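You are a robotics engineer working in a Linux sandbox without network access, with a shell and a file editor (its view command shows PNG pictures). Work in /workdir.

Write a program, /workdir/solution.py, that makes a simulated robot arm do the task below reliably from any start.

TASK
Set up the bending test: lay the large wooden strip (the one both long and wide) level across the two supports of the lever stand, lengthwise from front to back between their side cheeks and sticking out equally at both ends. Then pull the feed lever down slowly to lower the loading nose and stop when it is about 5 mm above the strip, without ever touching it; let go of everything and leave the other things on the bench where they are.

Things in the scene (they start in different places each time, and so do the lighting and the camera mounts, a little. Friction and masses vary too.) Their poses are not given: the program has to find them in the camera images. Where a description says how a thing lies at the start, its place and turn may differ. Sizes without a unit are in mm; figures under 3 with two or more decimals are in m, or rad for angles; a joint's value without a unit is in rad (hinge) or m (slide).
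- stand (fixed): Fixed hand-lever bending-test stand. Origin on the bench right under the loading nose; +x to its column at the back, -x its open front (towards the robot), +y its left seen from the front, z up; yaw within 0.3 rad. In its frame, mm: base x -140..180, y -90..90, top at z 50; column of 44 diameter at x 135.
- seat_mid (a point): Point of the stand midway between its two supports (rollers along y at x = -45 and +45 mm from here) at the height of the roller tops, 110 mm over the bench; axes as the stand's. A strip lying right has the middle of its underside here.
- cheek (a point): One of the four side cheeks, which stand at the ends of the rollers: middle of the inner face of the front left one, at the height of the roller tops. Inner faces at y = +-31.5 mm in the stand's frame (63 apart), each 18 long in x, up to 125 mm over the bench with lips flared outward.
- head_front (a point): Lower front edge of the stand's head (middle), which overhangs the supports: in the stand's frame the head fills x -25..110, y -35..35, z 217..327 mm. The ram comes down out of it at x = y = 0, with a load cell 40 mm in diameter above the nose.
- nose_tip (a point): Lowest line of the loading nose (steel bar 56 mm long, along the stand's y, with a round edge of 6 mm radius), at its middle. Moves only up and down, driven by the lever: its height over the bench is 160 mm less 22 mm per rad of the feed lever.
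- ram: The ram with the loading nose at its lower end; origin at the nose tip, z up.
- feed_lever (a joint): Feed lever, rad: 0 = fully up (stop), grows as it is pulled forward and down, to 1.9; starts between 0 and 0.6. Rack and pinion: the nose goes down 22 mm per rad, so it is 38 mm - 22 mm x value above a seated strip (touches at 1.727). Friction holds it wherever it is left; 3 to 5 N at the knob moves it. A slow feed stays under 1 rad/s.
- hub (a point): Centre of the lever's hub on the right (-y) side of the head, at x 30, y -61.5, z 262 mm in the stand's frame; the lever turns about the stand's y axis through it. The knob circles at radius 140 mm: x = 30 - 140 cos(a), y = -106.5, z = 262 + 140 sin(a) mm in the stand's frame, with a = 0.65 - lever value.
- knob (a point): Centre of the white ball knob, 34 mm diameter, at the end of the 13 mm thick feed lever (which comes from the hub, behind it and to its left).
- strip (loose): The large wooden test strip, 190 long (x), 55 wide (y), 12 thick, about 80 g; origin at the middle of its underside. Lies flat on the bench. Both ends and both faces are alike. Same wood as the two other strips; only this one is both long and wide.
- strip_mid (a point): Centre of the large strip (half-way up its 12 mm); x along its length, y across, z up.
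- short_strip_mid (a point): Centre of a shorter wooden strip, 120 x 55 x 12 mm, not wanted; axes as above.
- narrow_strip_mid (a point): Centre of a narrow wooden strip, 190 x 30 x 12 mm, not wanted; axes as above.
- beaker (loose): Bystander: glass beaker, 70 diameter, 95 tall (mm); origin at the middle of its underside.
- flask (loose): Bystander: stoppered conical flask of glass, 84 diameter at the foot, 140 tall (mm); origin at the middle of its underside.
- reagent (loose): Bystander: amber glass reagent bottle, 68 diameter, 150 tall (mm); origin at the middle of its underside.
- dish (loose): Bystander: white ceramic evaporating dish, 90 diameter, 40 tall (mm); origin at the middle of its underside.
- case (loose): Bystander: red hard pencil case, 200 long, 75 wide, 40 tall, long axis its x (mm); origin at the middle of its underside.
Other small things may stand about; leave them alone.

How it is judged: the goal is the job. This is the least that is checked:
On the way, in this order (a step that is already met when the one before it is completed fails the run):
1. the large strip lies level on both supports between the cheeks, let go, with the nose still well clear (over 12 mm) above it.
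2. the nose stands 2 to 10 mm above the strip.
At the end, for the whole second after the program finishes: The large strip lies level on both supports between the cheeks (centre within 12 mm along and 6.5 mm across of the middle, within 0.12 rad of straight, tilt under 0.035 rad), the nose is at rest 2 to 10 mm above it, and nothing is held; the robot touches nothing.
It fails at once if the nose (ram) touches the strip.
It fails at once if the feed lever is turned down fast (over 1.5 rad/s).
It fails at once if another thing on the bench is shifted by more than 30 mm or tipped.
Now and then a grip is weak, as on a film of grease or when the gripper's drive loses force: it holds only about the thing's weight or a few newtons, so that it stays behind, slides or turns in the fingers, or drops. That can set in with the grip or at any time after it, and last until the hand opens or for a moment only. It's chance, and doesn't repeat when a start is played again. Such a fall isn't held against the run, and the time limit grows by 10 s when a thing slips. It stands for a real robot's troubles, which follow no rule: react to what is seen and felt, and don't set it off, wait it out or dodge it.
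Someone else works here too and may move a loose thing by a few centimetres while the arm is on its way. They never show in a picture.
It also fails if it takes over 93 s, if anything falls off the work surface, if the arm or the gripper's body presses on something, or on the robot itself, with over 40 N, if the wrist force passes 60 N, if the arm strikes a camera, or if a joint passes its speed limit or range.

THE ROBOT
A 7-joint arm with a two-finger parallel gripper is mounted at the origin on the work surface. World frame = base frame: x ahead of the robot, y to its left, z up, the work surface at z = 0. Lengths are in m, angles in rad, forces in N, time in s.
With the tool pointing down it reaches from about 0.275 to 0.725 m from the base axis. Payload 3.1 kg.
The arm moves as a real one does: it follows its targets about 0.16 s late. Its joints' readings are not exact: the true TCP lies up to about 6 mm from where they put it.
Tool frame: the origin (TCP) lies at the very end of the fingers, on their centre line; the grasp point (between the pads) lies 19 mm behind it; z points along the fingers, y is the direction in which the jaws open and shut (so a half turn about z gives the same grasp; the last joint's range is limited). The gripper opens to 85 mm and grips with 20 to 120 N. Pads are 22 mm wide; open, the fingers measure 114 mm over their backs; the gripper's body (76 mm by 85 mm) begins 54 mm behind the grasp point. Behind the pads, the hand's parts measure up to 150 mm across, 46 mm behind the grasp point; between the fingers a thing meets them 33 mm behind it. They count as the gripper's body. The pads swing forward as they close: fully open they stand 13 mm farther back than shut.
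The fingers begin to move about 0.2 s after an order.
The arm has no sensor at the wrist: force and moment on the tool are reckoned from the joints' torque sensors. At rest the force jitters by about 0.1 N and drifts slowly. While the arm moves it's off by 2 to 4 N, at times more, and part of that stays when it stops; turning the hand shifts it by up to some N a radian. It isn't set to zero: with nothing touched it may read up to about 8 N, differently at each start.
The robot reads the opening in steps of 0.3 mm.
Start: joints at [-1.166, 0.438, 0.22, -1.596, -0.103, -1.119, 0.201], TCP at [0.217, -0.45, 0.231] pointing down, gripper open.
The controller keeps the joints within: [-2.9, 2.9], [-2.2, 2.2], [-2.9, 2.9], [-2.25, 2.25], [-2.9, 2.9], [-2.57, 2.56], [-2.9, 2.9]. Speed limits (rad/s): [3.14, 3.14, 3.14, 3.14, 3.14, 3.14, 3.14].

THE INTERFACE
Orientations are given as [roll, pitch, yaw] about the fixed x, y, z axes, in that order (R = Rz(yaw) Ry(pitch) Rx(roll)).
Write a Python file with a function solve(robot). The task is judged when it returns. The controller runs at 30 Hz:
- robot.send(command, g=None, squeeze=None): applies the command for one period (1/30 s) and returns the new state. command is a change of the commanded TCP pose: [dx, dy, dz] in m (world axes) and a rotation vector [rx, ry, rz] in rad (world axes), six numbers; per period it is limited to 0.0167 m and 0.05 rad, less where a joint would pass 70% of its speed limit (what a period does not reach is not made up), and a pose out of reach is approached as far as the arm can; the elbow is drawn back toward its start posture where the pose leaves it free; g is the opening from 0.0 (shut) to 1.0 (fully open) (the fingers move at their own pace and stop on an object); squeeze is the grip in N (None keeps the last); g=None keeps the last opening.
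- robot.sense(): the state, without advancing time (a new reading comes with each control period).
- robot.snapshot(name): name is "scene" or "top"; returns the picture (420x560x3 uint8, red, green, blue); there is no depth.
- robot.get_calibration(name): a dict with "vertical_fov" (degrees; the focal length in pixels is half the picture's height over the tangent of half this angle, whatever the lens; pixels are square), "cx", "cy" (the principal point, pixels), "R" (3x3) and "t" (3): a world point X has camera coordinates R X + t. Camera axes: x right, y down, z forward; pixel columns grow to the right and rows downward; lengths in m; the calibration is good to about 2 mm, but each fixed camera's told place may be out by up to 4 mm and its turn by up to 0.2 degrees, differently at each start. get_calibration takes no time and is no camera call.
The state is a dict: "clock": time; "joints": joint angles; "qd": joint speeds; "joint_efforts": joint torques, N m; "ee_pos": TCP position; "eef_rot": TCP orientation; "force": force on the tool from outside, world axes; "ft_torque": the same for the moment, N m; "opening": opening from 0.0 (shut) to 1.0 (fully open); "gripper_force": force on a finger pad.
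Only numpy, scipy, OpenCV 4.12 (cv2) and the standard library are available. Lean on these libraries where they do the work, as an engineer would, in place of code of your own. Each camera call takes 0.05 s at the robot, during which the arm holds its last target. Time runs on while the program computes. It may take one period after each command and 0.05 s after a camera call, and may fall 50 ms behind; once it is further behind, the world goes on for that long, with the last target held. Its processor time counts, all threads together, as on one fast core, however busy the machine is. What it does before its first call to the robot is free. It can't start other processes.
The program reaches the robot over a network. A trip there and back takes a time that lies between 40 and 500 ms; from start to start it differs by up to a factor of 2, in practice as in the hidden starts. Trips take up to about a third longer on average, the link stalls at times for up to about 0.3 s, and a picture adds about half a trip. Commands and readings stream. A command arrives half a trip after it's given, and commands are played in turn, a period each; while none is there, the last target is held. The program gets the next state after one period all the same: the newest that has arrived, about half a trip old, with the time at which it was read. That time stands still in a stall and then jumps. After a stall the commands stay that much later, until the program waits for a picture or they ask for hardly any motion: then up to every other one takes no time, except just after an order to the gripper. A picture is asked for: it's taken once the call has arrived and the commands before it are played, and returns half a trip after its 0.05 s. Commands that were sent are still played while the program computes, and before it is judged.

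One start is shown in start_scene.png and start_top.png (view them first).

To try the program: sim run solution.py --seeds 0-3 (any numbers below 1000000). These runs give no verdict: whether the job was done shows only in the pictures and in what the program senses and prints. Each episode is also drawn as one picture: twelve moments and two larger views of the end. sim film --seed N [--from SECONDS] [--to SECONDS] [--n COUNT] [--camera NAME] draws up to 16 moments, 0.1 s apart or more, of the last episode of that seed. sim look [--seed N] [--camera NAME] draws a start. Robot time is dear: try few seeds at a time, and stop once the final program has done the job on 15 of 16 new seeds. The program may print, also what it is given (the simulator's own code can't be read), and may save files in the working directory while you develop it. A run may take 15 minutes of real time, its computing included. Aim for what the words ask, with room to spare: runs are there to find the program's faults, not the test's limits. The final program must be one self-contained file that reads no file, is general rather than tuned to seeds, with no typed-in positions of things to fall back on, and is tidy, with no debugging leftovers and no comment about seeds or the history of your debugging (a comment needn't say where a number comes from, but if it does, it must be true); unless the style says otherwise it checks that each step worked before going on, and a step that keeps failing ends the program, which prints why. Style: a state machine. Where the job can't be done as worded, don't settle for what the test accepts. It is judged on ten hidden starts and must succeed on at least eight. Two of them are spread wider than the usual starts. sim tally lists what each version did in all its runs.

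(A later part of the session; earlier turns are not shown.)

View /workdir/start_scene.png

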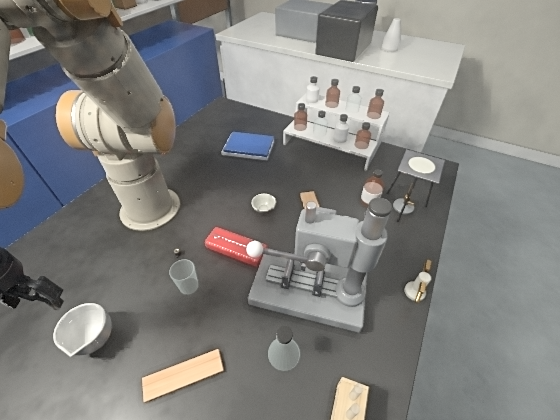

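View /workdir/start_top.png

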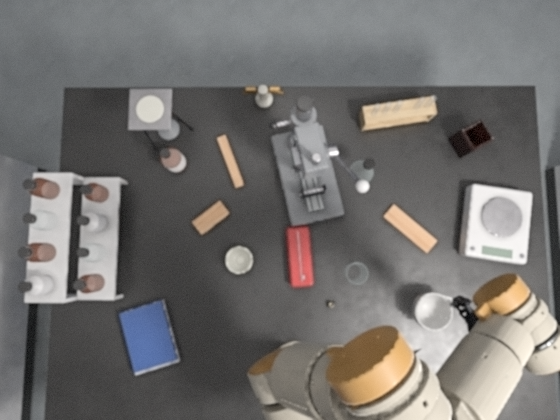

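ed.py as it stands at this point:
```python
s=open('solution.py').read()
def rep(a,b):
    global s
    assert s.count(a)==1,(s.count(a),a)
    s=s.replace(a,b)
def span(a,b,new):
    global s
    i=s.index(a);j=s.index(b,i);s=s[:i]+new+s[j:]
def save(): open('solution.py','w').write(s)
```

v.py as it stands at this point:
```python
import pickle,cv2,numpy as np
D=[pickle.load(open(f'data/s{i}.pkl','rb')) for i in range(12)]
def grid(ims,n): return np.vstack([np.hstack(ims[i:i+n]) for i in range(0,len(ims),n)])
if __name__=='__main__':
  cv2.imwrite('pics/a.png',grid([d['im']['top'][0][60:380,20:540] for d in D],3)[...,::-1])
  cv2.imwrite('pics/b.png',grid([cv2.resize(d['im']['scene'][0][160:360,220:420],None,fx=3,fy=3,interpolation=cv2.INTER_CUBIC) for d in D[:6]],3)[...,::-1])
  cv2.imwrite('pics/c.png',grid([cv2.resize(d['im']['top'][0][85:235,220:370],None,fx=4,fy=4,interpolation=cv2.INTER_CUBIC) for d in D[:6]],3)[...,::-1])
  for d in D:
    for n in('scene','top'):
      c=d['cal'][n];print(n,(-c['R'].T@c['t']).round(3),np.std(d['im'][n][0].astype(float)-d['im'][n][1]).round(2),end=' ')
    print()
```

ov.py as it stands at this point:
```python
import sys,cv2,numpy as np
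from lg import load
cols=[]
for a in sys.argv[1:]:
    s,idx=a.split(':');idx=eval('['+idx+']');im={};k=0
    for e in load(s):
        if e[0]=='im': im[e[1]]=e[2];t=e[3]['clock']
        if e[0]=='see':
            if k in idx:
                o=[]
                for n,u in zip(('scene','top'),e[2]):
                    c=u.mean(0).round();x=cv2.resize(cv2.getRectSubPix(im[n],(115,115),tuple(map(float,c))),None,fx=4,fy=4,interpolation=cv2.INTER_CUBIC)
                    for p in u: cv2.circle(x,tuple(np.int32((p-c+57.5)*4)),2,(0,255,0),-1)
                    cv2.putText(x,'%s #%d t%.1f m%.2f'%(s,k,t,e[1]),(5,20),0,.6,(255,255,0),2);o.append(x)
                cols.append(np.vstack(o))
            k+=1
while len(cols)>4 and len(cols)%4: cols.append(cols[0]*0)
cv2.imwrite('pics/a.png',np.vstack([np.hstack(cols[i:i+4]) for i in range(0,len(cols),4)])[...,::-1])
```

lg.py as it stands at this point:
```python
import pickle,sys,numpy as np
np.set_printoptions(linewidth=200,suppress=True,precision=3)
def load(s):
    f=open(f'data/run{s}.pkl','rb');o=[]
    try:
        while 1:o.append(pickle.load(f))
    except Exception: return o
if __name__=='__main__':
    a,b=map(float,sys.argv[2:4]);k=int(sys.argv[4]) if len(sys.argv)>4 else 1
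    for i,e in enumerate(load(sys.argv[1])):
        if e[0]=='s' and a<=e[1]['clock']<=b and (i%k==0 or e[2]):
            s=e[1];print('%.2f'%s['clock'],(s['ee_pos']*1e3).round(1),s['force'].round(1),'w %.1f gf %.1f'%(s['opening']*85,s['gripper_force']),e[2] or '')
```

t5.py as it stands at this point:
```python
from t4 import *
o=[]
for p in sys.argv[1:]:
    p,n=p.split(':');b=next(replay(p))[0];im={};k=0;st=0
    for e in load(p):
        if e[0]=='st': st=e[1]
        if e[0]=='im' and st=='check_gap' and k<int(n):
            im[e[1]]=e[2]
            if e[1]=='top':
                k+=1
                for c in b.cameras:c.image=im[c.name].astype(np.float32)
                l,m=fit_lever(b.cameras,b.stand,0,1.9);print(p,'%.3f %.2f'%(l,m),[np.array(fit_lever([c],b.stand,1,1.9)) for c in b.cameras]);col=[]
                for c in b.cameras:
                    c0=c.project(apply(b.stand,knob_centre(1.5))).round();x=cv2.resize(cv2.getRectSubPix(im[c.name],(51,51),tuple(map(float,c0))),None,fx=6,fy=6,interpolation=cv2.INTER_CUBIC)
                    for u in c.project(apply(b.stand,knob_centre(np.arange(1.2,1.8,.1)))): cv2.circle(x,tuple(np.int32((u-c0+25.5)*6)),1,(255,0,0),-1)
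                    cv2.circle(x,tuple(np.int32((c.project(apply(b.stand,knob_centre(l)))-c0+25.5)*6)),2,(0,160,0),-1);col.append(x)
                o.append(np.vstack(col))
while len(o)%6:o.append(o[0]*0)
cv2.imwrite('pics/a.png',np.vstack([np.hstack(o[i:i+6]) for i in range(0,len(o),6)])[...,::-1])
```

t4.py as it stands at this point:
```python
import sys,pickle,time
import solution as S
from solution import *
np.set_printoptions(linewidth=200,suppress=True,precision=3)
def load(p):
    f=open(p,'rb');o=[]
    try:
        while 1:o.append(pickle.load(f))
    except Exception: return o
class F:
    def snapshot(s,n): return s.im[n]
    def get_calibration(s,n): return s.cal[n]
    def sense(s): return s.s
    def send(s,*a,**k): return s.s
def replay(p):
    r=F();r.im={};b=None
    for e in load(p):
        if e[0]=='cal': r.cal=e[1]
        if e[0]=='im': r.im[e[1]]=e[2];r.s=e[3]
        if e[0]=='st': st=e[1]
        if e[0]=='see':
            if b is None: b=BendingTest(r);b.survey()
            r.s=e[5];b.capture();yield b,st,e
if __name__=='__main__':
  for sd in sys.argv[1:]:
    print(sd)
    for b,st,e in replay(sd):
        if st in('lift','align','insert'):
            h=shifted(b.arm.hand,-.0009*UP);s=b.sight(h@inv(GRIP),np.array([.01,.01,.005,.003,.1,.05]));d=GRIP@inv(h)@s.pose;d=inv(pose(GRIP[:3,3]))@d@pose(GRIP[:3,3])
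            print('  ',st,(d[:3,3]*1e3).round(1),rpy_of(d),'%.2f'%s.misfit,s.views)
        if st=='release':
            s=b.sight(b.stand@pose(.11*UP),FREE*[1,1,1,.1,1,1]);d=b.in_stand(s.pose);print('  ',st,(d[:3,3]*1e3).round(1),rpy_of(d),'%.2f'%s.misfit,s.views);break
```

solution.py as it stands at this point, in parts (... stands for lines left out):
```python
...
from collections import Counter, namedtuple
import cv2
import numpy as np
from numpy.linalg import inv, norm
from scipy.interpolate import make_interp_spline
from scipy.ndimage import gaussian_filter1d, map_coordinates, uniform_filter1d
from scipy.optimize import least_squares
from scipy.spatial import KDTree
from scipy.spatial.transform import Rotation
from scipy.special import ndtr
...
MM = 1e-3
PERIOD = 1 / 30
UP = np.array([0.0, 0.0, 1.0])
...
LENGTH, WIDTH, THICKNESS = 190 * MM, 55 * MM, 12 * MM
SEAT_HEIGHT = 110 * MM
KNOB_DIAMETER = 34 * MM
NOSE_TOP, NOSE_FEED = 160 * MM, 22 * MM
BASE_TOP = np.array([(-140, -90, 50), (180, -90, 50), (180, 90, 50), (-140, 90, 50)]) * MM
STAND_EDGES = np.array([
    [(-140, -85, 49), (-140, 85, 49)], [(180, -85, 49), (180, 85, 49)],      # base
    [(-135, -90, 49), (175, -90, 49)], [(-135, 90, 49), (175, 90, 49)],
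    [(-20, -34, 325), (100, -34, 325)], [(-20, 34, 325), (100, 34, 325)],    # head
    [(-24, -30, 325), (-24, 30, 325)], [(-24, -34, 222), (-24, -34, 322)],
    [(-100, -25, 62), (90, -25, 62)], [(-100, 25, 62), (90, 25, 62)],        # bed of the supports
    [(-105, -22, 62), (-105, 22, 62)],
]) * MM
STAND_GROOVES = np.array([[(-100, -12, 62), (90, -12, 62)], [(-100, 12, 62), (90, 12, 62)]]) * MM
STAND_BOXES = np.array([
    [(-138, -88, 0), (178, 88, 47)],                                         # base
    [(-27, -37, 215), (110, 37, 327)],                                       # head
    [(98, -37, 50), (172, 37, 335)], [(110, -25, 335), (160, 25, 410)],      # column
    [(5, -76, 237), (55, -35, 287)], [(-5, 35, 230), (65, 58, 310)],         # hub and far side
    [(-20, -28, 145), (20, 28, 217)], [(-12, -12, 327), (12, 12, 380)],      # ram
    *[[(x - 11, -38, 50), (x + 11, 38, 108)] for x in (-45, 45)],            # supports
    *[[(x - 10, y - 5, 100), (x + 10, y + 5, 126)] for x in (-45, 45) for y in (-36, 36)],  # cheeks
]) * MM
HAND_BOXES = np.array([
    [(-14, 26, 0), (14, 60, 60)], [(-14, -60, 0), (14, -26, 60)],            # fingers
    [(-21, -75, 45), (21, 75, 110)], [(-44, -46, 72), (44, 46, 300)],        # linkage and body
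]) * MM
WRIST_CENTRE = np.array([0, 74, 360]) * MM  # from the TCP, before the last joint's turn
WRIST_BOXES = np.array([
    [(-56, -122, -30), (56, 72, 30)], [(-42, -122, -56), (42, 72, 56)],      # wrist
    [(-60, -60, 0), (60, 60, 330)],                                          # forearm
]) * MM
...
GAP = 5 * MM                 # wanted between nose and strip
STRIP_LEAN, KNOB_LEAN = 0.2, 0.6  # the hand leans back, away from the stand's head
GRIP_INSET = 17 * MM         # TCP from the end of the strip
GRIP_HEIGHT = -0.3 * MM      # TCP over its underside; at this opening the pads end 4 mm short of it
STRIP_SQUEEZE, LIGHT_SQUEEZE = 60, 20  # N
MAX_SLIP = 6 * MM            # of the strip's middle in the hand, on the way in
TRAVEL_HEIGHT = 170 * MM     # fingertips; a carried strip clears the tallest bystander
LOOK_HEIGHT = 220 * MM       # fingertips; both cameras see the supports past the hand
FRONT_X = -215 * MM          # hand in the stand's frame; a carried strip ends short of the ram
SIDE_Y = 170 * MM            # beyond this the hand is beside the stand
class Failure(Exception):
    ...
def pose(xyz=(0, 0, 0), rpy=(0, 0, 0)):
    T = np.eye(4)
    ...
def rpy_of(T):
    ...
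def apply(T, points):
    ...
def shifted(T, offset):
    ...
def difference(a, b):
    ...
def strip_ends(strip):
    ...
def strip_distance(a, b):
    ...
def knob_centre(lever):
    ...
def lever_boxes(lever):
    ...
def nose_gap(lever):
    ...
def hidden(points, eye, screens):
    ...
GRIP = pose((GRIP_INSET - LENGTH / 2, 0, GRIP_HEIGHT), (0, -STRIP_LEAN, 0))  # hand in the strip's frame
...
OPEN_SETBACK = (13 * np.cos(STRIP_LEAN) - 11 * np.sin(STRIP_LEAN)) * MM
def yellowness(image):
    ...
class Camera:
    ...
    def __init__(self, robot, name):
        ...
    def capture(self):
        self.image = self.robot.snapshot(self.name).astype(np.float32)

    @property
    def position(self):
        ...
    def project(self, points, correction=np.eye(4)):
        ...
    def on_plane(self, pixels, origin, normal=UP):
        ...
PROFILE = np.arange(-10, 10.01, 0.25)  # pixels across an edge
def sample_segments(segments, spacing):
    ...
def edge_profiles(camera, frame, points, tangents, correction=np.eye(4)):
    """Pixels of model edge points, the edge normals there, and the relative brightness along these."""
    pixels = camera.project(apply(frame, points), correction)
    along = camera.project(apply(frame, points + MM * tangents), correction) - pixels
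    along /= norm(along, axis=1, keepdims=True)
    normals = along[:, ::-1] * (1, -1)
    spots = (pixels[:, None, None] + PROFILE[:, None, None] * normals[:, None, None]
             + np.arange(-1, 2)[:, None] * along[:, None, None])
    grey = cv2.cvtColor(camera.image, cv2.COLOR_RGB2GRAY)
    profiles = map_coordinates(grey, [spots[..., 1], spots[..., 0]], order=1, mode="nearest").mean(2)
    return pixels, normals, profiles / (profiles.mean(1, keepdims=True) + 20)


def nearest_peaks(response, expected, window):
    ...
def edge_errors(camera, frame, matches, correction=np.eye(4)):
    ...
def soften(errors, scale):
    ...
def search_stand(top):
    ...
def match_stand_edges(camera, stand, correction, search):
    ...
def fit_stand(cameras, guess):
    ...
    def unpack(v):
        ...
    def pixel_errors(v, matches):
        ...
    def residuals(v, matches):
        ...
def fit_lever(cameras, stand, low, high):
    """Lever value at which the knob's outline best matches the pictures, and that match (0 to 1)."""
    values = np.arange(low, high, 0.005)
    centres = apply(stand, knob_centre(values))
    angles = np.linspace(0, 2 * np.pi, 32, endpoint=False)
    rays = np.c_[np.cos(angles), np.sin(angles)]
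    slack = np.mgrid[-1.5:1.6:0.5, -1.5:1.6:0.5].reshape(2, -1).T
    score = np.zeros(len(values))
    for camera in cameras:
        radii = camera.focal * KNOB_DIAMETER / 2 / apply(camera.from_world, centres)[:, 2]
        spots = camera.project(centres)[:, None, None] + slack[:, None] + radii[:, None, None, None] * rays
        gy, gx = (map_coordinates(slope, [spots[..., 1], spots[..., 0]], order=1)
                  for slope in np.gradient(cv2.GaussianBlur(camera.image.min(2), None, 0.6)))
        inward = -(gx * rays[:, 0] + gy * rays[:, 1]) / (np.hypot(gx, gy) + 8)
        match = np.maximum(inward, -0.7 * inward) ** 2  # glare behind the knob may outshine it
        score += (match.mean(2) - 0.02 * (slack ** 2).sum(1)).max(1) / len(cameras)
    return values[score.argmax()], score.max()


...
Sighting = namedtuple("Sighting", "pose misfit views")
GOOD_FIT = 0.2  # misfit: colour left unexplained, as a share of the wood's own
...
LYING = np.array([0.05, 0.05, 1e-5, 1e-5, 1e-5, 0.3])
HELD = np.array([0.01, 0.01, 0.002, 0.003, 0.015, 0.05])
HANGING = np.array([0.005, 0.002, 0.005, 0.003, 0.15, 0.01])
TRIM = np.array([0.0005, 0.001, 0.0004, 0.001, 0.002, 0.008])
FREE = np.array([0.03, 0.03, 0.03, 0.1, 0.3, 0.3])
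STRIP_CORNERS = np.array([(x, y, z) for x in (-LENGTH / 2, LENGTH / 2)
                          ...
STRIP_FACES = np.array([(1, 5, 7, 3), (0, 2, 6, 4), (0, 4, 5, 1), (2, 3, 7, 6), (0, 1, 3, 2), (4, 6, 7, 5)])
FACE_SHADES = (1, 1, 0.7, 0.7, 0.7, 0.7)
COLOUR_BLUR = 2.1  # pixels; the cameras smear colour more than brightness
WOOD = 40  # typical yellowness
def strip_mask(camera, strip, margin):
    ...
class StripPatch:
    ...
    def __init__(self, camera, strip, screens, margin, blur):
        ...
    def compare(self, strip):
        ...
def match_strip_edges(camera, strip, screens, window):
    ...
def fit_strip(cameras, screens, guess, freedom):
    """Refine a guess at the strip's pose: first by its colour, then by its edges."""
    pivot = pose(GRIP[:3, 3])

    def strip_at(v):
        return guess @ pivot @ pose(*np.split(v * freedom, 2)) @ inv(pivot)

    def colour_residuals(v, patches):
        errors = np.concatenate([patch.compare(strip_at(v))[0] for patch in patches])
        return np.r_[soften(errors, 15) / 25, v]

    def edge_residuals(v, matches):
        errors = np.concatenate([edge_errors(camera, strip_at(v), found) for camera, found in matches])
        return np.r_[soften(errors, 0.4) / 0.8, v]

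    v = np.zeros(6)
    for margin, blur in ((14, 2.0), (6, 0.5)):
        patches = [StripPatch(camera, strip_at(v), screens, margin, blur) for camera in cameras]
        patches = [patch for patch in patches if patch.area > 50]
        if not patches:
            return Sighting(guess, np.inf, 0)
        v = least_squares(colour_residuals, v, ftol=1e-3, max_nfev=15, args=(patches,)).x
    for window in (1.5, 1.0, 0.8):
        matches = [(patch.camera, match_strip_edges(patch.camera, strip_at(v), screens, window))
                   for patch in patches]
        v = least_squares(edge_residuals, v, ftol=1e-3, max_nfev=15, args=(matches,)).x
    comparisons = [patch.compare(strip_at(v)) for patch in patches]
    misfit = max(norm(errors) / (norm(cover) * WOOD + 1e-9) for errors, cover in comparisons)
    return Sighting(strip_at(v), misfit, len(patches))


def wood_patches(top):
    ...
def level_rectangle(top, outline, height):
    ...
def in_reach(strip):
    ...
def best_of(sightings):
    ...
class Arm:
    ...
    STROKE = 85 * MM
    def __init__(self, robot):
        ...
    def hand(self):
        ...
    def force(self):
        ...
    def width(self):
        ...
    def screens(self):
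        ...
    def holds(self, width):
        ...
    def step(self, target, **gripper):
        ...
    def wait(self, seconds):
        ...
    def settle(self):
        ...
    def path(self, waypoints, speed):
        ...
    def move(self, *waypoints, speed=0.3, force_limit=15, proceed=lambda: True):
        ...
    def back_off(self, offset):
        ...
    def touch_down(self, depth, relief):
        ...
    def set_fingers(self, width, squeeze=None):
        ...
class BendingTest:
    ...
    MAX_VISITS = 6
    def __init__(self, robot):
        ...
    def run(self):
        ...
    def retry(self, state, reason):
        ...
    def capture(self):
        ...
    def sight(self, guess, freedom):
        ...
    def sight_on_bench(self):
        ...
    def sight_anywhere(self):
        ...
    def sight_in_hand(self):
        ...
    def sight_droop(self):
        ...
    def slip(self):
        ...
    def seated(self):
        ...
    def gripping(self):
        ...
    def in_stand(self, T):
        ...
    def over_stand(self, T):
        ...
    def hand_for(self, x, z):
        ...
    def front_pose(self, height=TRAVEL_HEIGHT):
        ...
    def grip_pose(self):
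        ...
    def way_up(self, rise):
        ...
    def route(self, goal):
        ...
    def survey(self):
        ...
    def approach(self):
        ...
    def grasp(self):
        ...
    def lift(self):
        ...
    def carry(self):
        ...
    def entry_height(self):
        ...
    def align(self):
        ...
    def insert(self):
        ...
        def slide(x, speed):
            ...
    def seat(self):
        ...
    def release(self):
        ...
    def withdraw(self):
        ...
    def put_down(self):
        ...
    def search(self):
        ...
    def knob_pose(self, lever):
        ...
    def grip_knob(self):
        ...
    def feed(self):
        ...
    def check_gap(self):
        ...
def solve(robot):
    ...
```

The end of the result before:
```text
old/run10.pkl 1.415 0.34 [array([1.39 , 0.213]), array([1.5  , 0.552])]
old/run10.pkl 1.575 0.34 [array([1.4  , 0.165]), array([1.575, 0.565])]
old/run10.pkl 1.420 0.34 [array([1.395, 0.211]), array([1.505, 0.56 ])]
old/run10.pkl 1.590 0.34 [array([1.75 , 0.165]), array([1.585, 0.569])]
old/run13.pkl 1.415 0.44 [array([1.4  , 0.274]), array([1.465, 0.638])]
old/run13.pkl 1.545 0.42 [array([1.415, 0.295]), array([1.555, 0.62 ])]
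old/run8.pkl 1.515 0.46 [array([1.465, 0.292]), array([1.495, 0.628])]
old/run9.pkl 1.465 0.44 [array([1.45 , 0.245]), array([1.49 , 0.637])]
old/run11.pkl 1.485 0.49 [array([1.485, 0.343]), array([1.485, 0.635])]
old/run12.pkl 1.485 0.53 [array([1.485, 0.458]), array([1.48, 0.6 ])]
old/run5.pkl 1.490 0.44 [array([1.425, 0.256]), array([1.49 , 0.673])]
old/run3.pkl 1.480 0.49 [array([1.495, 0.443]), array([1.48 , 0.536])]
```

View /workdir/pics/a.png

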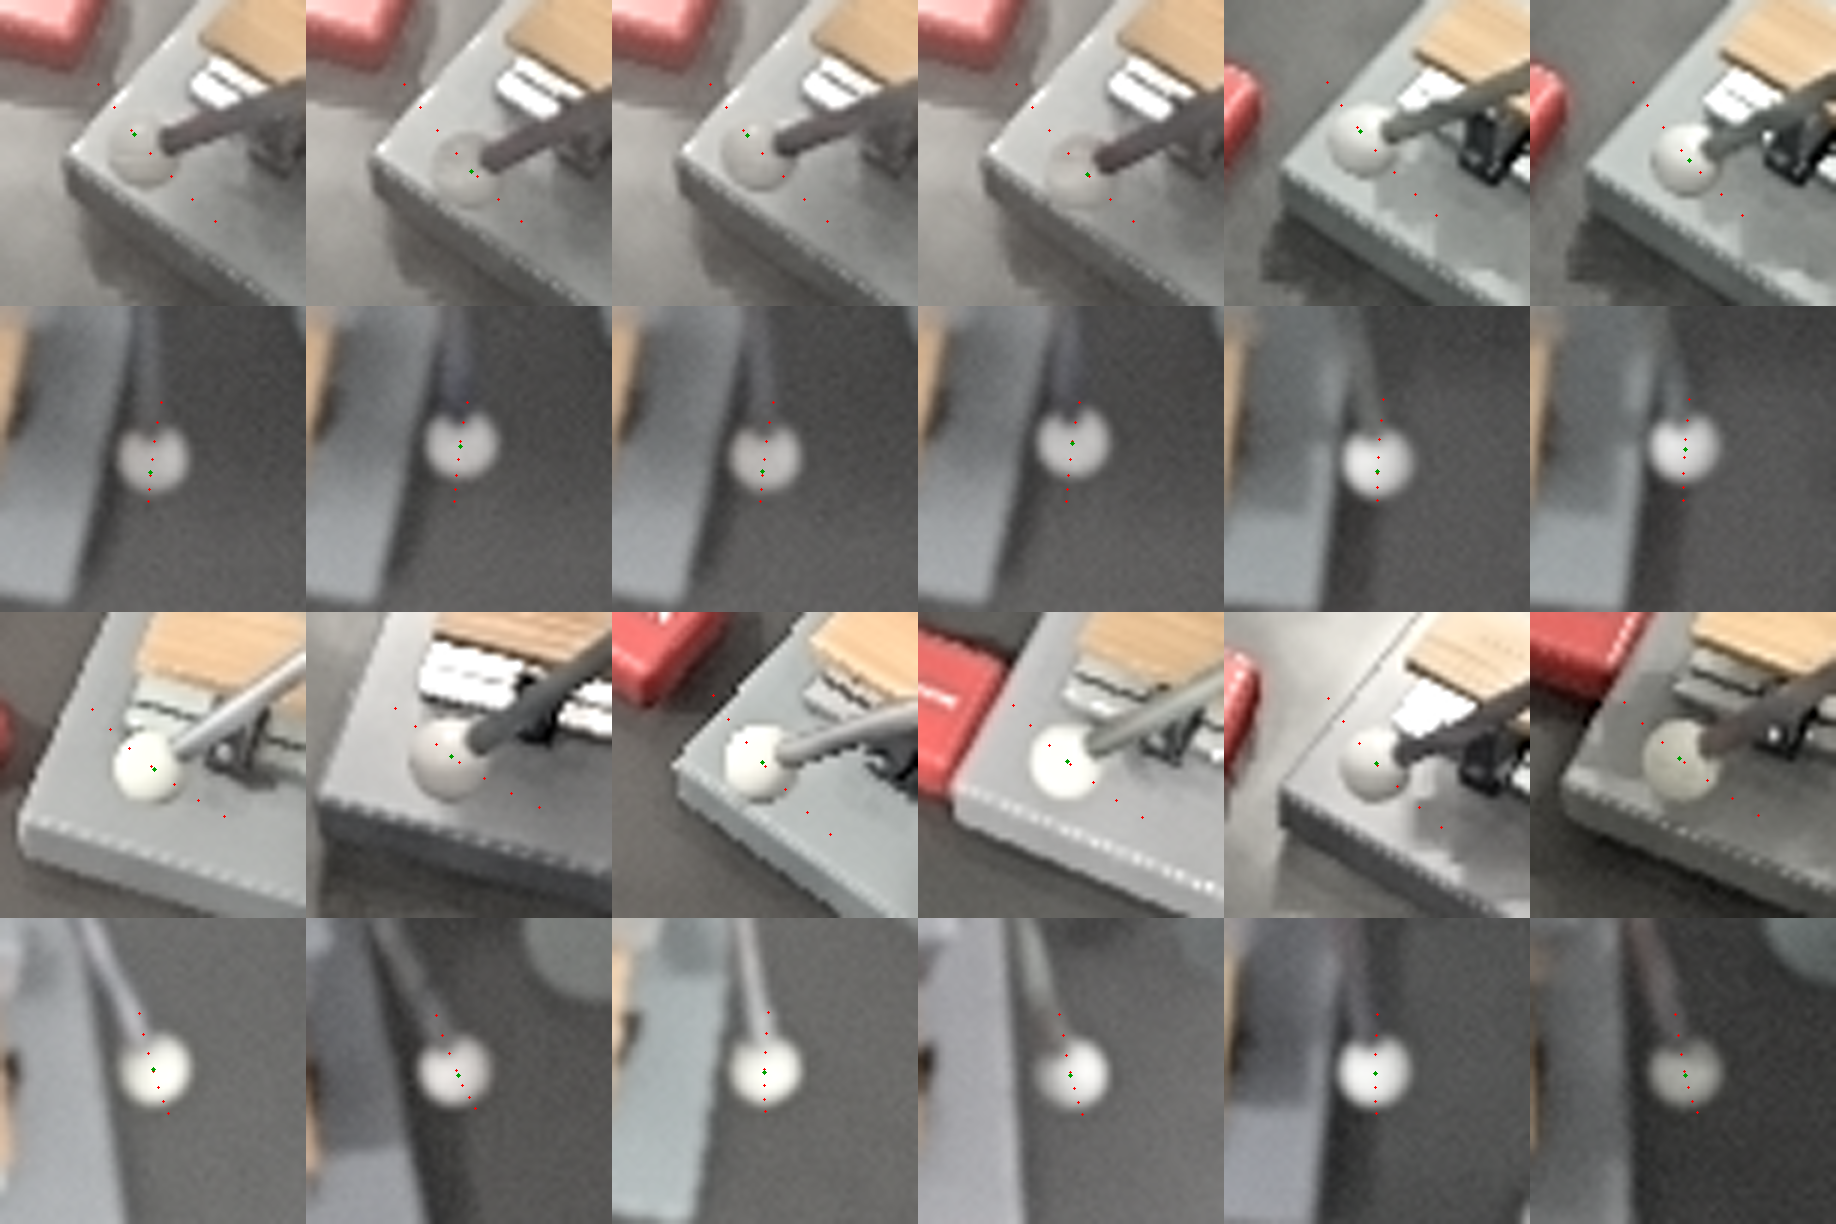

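```bash
cd /workdir; python - <<'E'
from ed import *
span("        gy, gx = (map_coordinates(slope","    return values[score","""        slopes = np.gradient(cv2.GaussianBlur(camera.grey, None, 0.6))
        steepest = cv2.dilate(np.hypot(*slopes), np.ones((5, 5), np.uint8)) + 3
        gy, gx = (map_coordinates(slope / steepest, [spots[..., 1], spots[..., 0]], order=1) for slope in slopes)
        inward = -(gx * rays[:, 0] + gy * rays[:, 1])
        match = np.maximum(inward, -0.8 * inward) ** 2  # glare behind the knob may outshine it
        score += (match.mean(2) - 0.04 * (slack ** 2).sum(1)).max(1) / len(cameras)
""")
rep("np.mgrid[-1.5:1.6:0.5, -1.5:1.6:0.5]","np.mgrid[-1:1.1:0.5, -1:1.1:0.5]")
rep("    grey = cv2.cvtColor(camera.image, cv2.COLOR_RGB2GRAY)\n    profiles = map_coordinates(grey,","    profiles = map_coordinates(camera.grey,")
rep("snapshot(self.name).astype(np.float32)\n","snapshot(self.name).astype(np.float32)\n        self.grey = cv2.cvtColor(self.image, cv2.COLOR_RGB2GRAY)\n")
save()
E
python t5.py old/run10.pkl:4 old/run13.pkl:2 old/run{8,9,11,12,5,3,6,7}.pkl:1
cat > t6.py <<'E'
from t4 import *
from v import D
for d in D:
    r=F();r.im={n:d['im'][n][0] for n in d['im']};r.cal=d['cal'];r.s=d['s'];b=BendingTest(r);sup=fit_stand(b.cameras,search_stand(b.top))[2];b.survey()
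    print(sup,np.array(fit_lever(b.cameras,b.stand,-.03,1.9)),[np.array(fit_lever([c],b.stand,-.03,.9)) for c in b.cameras])
E
python t6.py; python ov.py 9:4,6,7,13 11:6,8 12:8,9
```

View /workdir/pics/a.png

```text
old/run10.pkl 0.295 0.50 [array([1.895, 0.174]), array([1.235, 0.12 ])]
old/run10.pkl 0.295 0.50 [array([1.895, 0.174]), array([1.235, 0.12 ])]
old/run10.pkl 0.295 0.50 [array([1.895, 0.174]), array([1.235, 0.12 ])]
old/run10.pkl 0.295 0.50 [array([1.895, 0.174]), array([1.235, 0.12 ])]
old/run13.pkl 0.050 0.48 [array([1.85 , 0.132]), array([1.535, 0.123])]
old/run13.pkl 0.050 0.48 [array([1.85 , 0.132]), array([1.535, 0.123])]
old/run8.pkl 0.505 0.60 [array([1.25 , 0.116]), array([1.465, 0.154])]
old/run9.pkl 0.430 0.40 [array([1.565, 0.132]), array([1.705, 0.151])]
old/run11.pkl 0.025 0.62 [array([1.105, 0.171]), array([1.895, 0.099])]
old/run12.pkl 0.255 0.62 [array([1.28 , 0.107]), array([1.85 , 0.136])]
old/run5.pkl 0.040 0.48 [array([1.78 , 0.134]), array([1.88 , 0.093])]
old/run3.pkl 0.050 0.57 [array([1.86 , 0.219]), array([1.35 , 0.116])]
old/run6.pkl 0.565 0.56 [array([1.87 , 0.122]), array([1.   , 0.433])]
old/run7.pkl 0.160 0.56 [array([1.415, 0.104]), array([1.45 , 0.295])]
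155 [0.46  0.458] [array([0.46 , 0.259]), array([0.45 , 0.666])]
189 [0.185 0.525] [array([0.185, 0.338]), array([0.185, 0.712])]
163 [0.36  0.453] [array([0.375, 0.295]), array([0.36 , 0.611])]
190 [0.055 0.563] [array([0.05 , 0.504]), array([0.055, 0.623])]
209 [0.36  0.584] [array([0.35 , 0.581]), array([0.365, 0.591])]
154 [0.04 0.48] [array([0.04 , 0.277]), array([0.025, 0.698])]
192 [0.58  0.556] [array([0.565, 0.455]), array([0.615, 0.672])]
202 [0.16  0.559] [array([0.16 , 0.533]), array([0.175, 0.592])]
182 [0.505 0.598] [array([0.505, 0.534]), array([0.52 , 0.664])]
148 [0.43  0.402] [array([0.435, 0.143]), array([0.42 , 0.669])]
182 [0.295 0.499] [array([0.315, 0.285]), array([0.3  , 0.714])]
192 [0.025 0.622] [array([0.025, 0.548]), array([0.01 , 0.708])]
```

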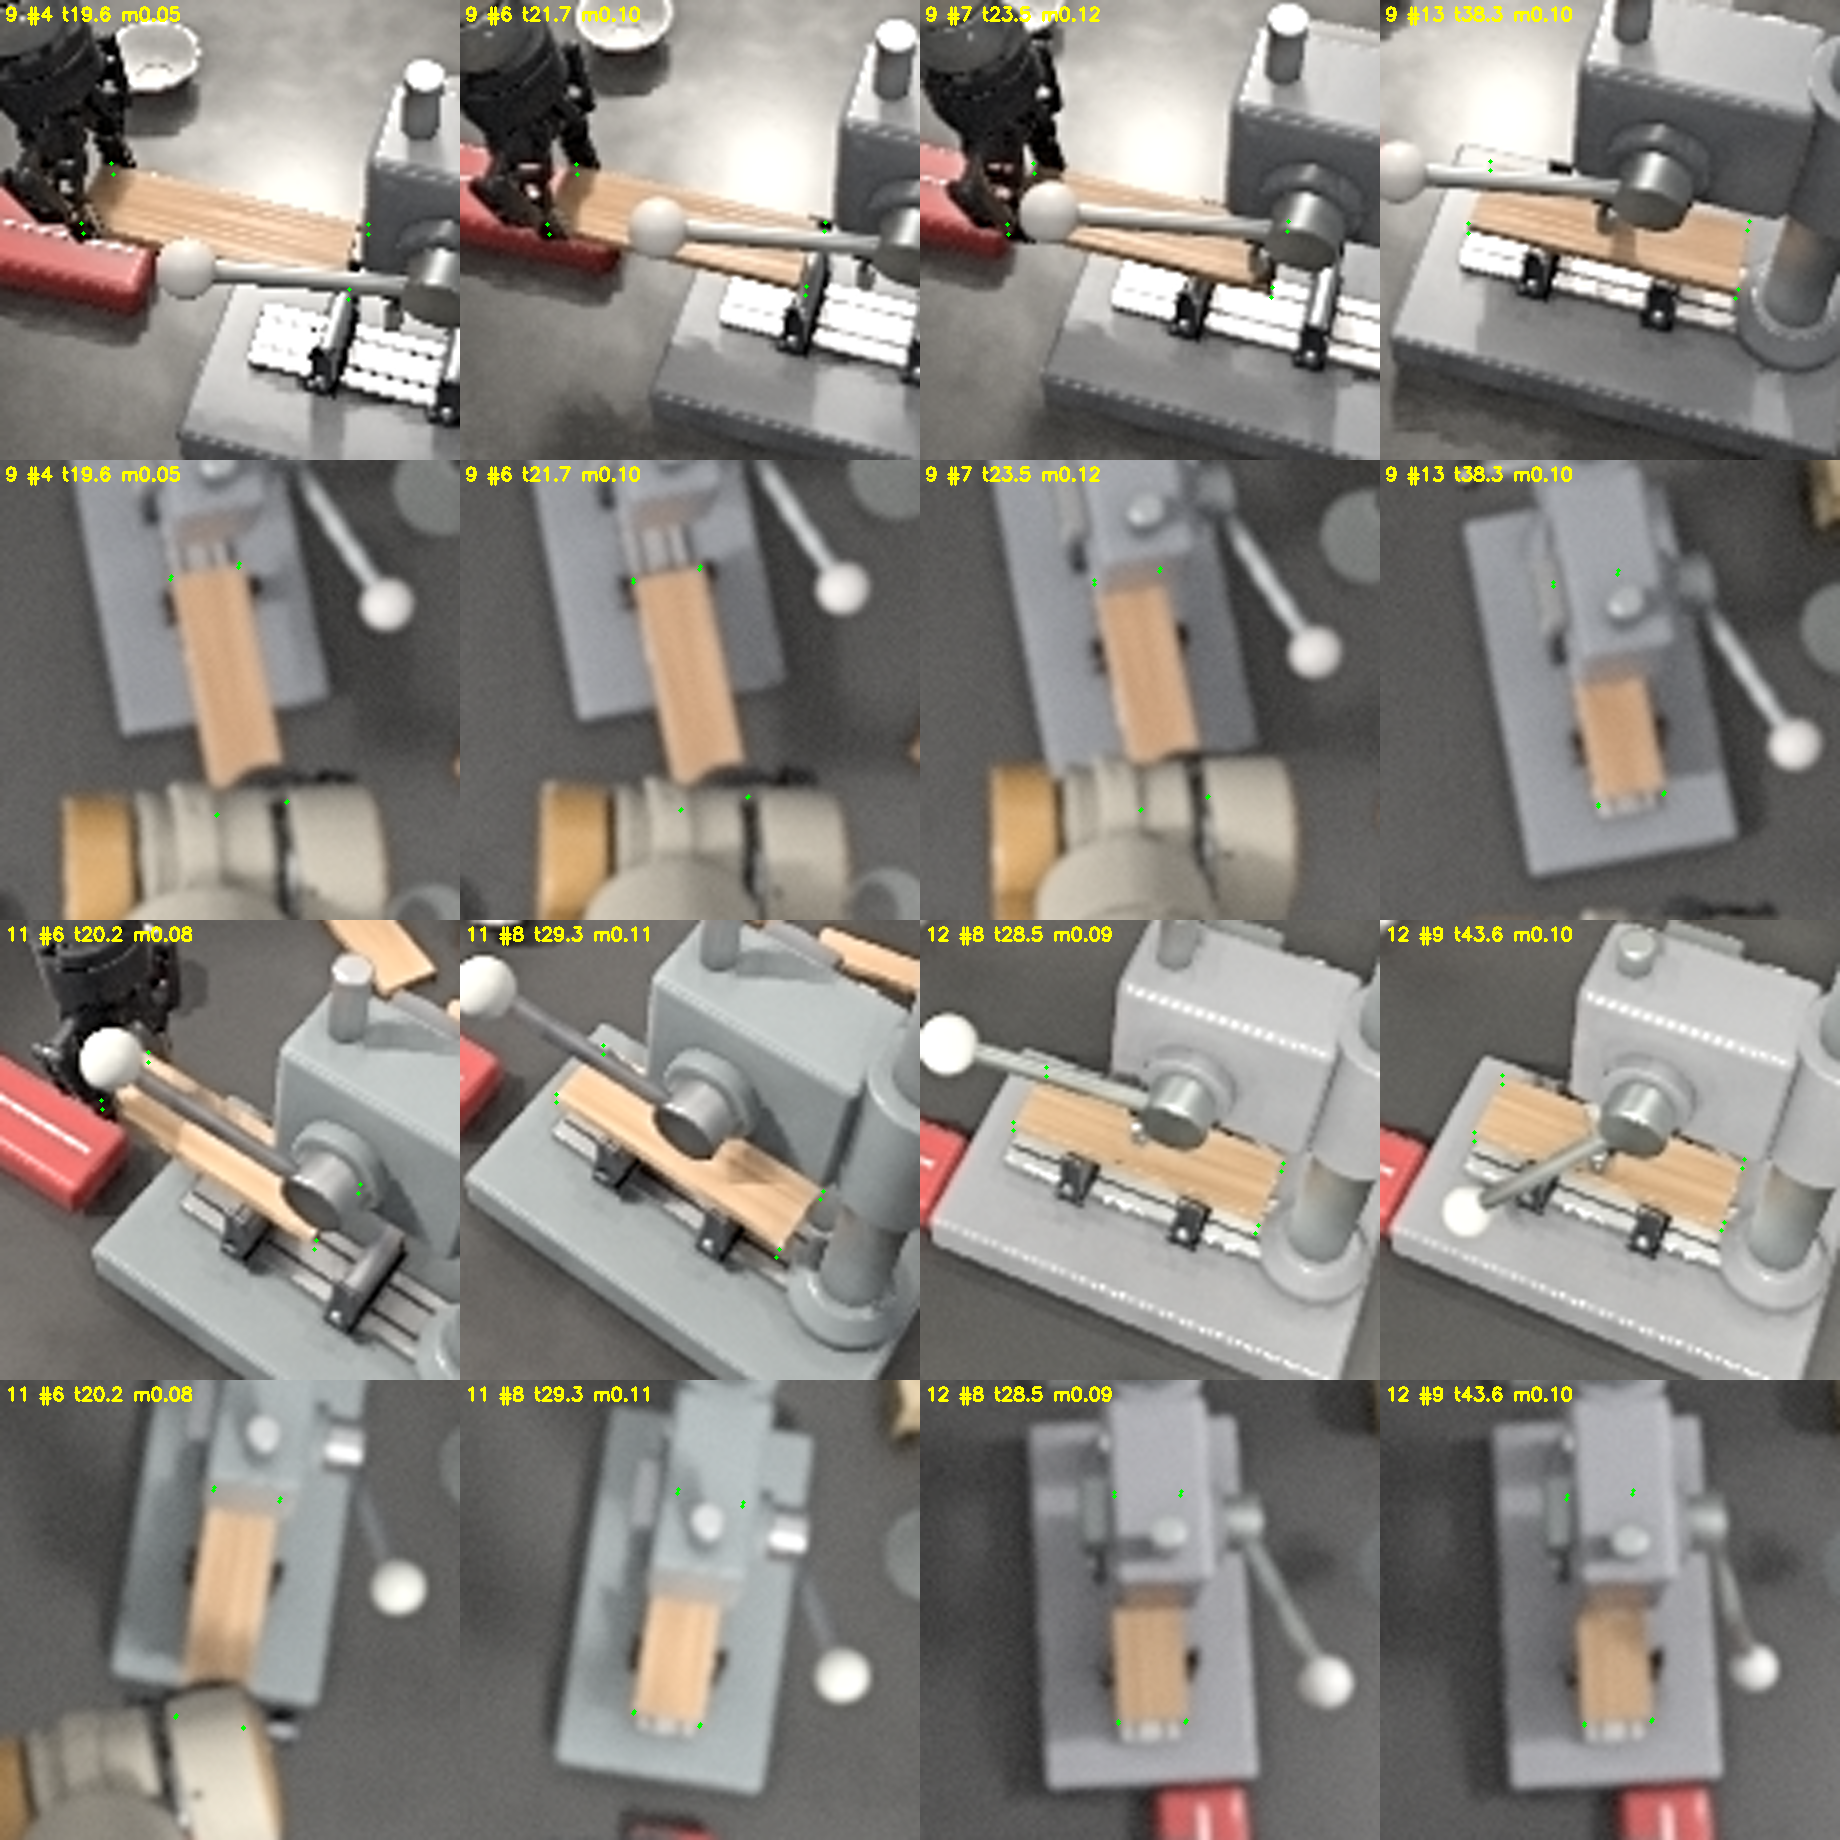

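```bash
cd /workdir; python - <<'E'
from ed import *
rep("    def edge_residuals(v, matches):","    def all_residuals(v, patches, matches):")
rep("np.r_[soften(errors, 0.4) / 0.8, v]","np.r_[soften(errors, 0.4) / 0.8, colour_residuals(v, patches)]")
rep("least_squares(edge_residuals, v, ftol=1e-3, max_nfev=15, args=(matches,))","least_squares(all_residuals, v, ftol=1e-3, max_nfev=8, args=(patches, matches))")
rep("for window in (1.5, 1.0, 0.8)","for window in (1.3, 0.8)")
rep("first by its colour, then by its edges","first by its colour, then by its edges as well")
save()
E
sed -i 's/c.image=im\[c.name\].astype(np.float32)/c.robot.im=im;c.capture()/' t5.py;  python t5.py old/run10.pkl:4 old/run13.pkl:2 old/run{8,9,11,12,5,3,6,7}.pkl:1
sed -i 's/np.array(\[.01,.01,.005,.003,.1,.05\])/HELD/; s/FREE\*\[1,1,1,.1,1,1\]/LYING/' t4.py; python t4.py old/run{2,4,5,9,11,12}.pkl; python lg.py 10 10.0 11.8 2
```

```text
old/run10.pkl 1.485 0.32 [array([1.665, 0.179]), array([1.5 , 0.57])]
old/run10.pkl 1.575 0.33 [array([1.83, 0.15]), array([1.58, 0.57])]
old/run10.pkl 1.505 0.33 [array([1.83 , 0.165]), array([1.51 , 0.569])]
old/run10.pkl 1.585 0.32 [array([1.75 , 0.143]), array([1.59 , 0.562])]
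old/run13.pkl 1.460 0.38 [array([1.41 , 0.158]), array([1.465, 0.617])]
old/run13.pkl 1.555 0.39 [array([1.415, 0.201]), array([1.56 , 0.611])]
old/run8.pkl 1.505 0.41 [array([1.47 , 0.202]), array([1.505, 0.621])]
old/run9.pkl 1.470 0.39 [array([1.45 , 0.181]), array([1.49 , 0.617])]
old/run11.pkl 1.495 0.48 [array([1.49 , 0.318]), array([1.495, 0.637])]
old/run12.pkl 1.485 0.51 [array([1.485, 0.441]), array([1.485, 0.572])]
old/run5.pkl 1.500 0.43 [array([1.5  , 0.217]), array([1.5  , 0.641])]
old/run3.pkl 1.495 0.48 [array([1.495, 0.388]), array([1.495, 0.576])]
old/run6.pkl 1.495 0.46 [array([1.495, 0.292]), array([1.495, 0.619])]
old/run7.pkl 1.490 0.52 [array([1.475, 0.434]), array([1.5  , 0.621])]
old/run2.pkl
   lift [0.  4.2 1.6] [ 0.001 -0.008 -0.045] 0.08 2
   align [ 0.7  5.  -0.2] [-0.     0.001 -0.036] 0.06 2
   align [0.8 4.5 0.7] [ 0.    -0.003 -0.034] 0.07 2
   align [0.7 4.4 0.1] [ 0.    -0.002 -0.035] 0.07 2
   insert [-3.2  5.3  0.2] [ 0.     0.    -0.038] 0.08 2
   insert [-1.2  5.9  0.1] [ 0.     0.002 -0.036] 0.11 1
   release [  1.    1.8 110. ] [ 0.    -0.     0.003] 0.08 2
old/run4.pkl
   lift [ 2.4  4.8 -0.5] [ 0.    -0.006 -0.048] 0.07 2
   align [-2.6  1.3  0.5] [ 0.     0.    -0.039] 0.06 2
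   align [-2.   1.  -0.6] [ 0.     0.001 -0.048] 0.08 2
   align [-2.1  1.1 -0.8] [ 0.     0.004 -0.043] 0.08 2
   align [-2.2  1.2 -0.4] [ 0.     0.002 -0.044] 0.08 2
   insert [-5.   2.3 -0.6] [-0.     0.004 -0.05 ] 0.10 2
   insert [-0.7  1.8  0.1] [-0.     0.002 -0.048] 0.08 1
   release [ -5.2   0.6 110. ] [ 0.     0.    -0.021] 0.10 2
old/run5.pkl
   lift [2.1 2.9 1.1] [-0.    -0.003 -0.014] 0.09 2
   align [ 2.3  2.5 -0.5] [ 0.    -0.001 -0.013] 0.06 2
   align [2.1 1.4 2. ] [ 0.    -0.019 -0.009] 0.11 2
   align [1.5 1.5 0.1] [ 0.    -0.01  -0.012] 0.10 2
   align [ 1.7  1.9 -0.1] [ 0.    -0.007 -0.017] 0.10 2
   insert [-2.   3.2 -0.2] [ 0.     0.002 -0.019] 0.11 2
   insert [-0.6  4.   0.1] [ 0.     0.001 -0.023] 0.08 1
   release [ -3.2   1.9 110. ] [ 0.     0.    -0.004] 0.09 2
old/run9.pkl
   lift [ 1.1  3.8 -1.1] [ 0.     0.001 -0.017] 0.09 2
   align [ 6.   6.4 -0.6] [-0.    0.01 -0.01] 0.04 2
   align [4.3 5.4 0.3] [-0.     0.001 -0.01 ] 0.09 2
   align [4.3 5.4 0.3] [-0.     0.001 -0.01 ] 0.09 2
   insert [-0.9  5.6  0. ] [-0.     0.003 -0.008] 0.11 2
   align [ 5.2  6.7 -0.7] [-0.     0.011 -0.012] 0.04 2
   align [4.3 4.9 0.2] [ 0.    -0.002 -0.012] 0.10 2
   align [4.3 4.9 0.2] [ 0.    -0.002 -0.012] 0.10 2
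   insert [-0.3  5.6 -0.1] [-0.     0.002 -0.007] 0.11 2
   insert [-0.3  7.1  0.2] [ 0.     0.001 -0.015] 0.09 1
   release [ -2.6   0.2 110. ] [-0.    -0.    -0.003] 0.10 2
old/run11.pkl
   lift [2.6 4.4 0.3] [-0.    -0.008 -0.037] 0.08 2
   align [-1.  -0.  -0.3] [ 0.     0.005 -0.029] 0.07 2
   align [-1.2  0.8  0.3] [ 0.    -0.003 -0.039] 0.08 2
   align [-1.2  0.8  0.3] [ 0.    -0.003 -0.039] 0.08 2
   insert [-2.2  0.8 -1.1] [ 0.     0.008 -0.033] 0.06 2
   insert [-3.8  1.1  0.1] [ 0.     0.002 -0.042] 0.05 1
   release [ -3.3  -0.5 110. ] [ 0.    -0.    -0.015] 0.08 2
old/run12.pkl
   lift [ 1.5  3.4 -2.7] [-0.     0.009 -0.028] 0.06 2
   align [-3.2  3.3 -0.3] [ 0.     0.006 -0.029] 0.05 2
   align [-3.2  1.9 -1. ] [ 0.     0.005 -0.02 ] 0.07 2
   align [-3.2  1.9 -1. ] [ 0.     0.005 -0.02 ] 0.07 2
   insert [ 0.3  3.7 -1.1] [ 0.     0.011 -0.034] 0.06 2
   insert [-3.7 -0.5 -0. ] [ 0.     0.001 -0.025] 0.08 1
   release [ -0.2   0.5 110. ] [ 0.     0.    -0.009] 0.05 2
10.01 [ 456.1 -344.6   -2.9] [0.5 3.9 3.7] w 85.0 gf 0.0 
10.07 [ 455.9 -344.8   -1.5] [0.1 4.1 3.4] w 85.0 gf 0.0 
10.15 [ 456.  -344.5   -0.8] [0.2 4.  3. ] w 85.0 gf 0.0 
10.22 [ 455.8 -344.5   -0.5] [0.1 4.  2.9] w 85.0 gf 0.0 
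10.24 [ 455.8 -344.5   -0.4] [0.2 3.6 2.8] w 85.0 gf 0.0 {'g': 0.0, 'squeeze': 60}
10.28 [ 455.8 -344.4   -0.2] [0.3 4.2 2.9] w 85.0 gf 0.0 
10.35 [ 455.8 -344.3   -0. ] [-0.1  4.3  3. ] w 85.0 gf 0.0 
10.41 [ 455.8 -344.4    0.1] [0.1 4.3 2.9] w 85.0 gf 0.0 
10.48 [ 455.8 -344.2    0.2] [0.2 4.2 2.8] w 85.0 gf 0.0 
10.55 [ 455.8 -344.1    0.3] [-0.   4.4  2.9] w 85.0 gf 0.0 
10.62 [ 455.7 -344.1    0.3] [-0.   4.4  2.7] w 80.5 gf 0.0 
10.68 [ 455.7 -343.9    0.3] [-0.   4.4  2.8] w 71.7 gf 0.0 
10.75 [ 455.7 -343.9    0.3] [0.1 4.1 3.2] w 62.3 gf 0.0 
10.82 [ 455.7 -344.2    0.5] [-2.8  6.4 22.2] w 53.3 gf 60.0 
10.88 [ 456.  -344.2    0.6] [-1.4  3.9 17.9] w 53.0 gf 64.3 
10.95 [ 456.  -344.2    0.7] [-1.2  3.1  9.7] w 53.0 gf 63.3 
11.02 [ 455.9 -343.9    0.5] [-0.6  3.2  7.8] w 53.0 gf 64.5 
11.07 [ 455.7 -343.6    0.4] [-0.6  4.4  2.9] w 54.2 gf 25.0 
11.12 [ 455.7 -343.4    0.2] [-0.7  4.3  3.6] w 54.2 gf 18.8 
11.18 [ 455.4 -343.7    0.4] [-0.2  4.1  3. ] w 54.2 gf 17.3 
11.24 [ 454.7 -343.9    0.3] [-0.4  4.3  2.5] w 54.2 gf 17.2 
11.32 [ 454.5 -343.9    0.4] [-0.3  3.8  2.8] w 54.2 gf 17.2 
11.38 [ 454.2 -343.2    0.4] [-0.1  4.2  2. ] w 54.2 gf 17.2 
11.45 [ 453.8 -342.9    1.9] [-0.1  4.3  1.7] w 54.2 gf 17.1 
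11.52 [ 454.1 -343.4    5.5] [0.2 3.8 2.4] w 54.2 gf 16.9 
11.58 [ 454.4 -344.    10.7] [1.1 3.9 2. ] w 54.2 gf 16.6 
11.65 [ 454.4 -344.5   17.1] [0.6 4.2 2.6] w 52.6 gf 67.2 
11.72 [ 454.4 -344.4   24. ] [0.7 3.7 1.8] w 52.6 gf 66.7 
11.78 [ 455.6 -343.4   31.6] [1.3 4.4 1.6] w 52.6 gf 66.7
```

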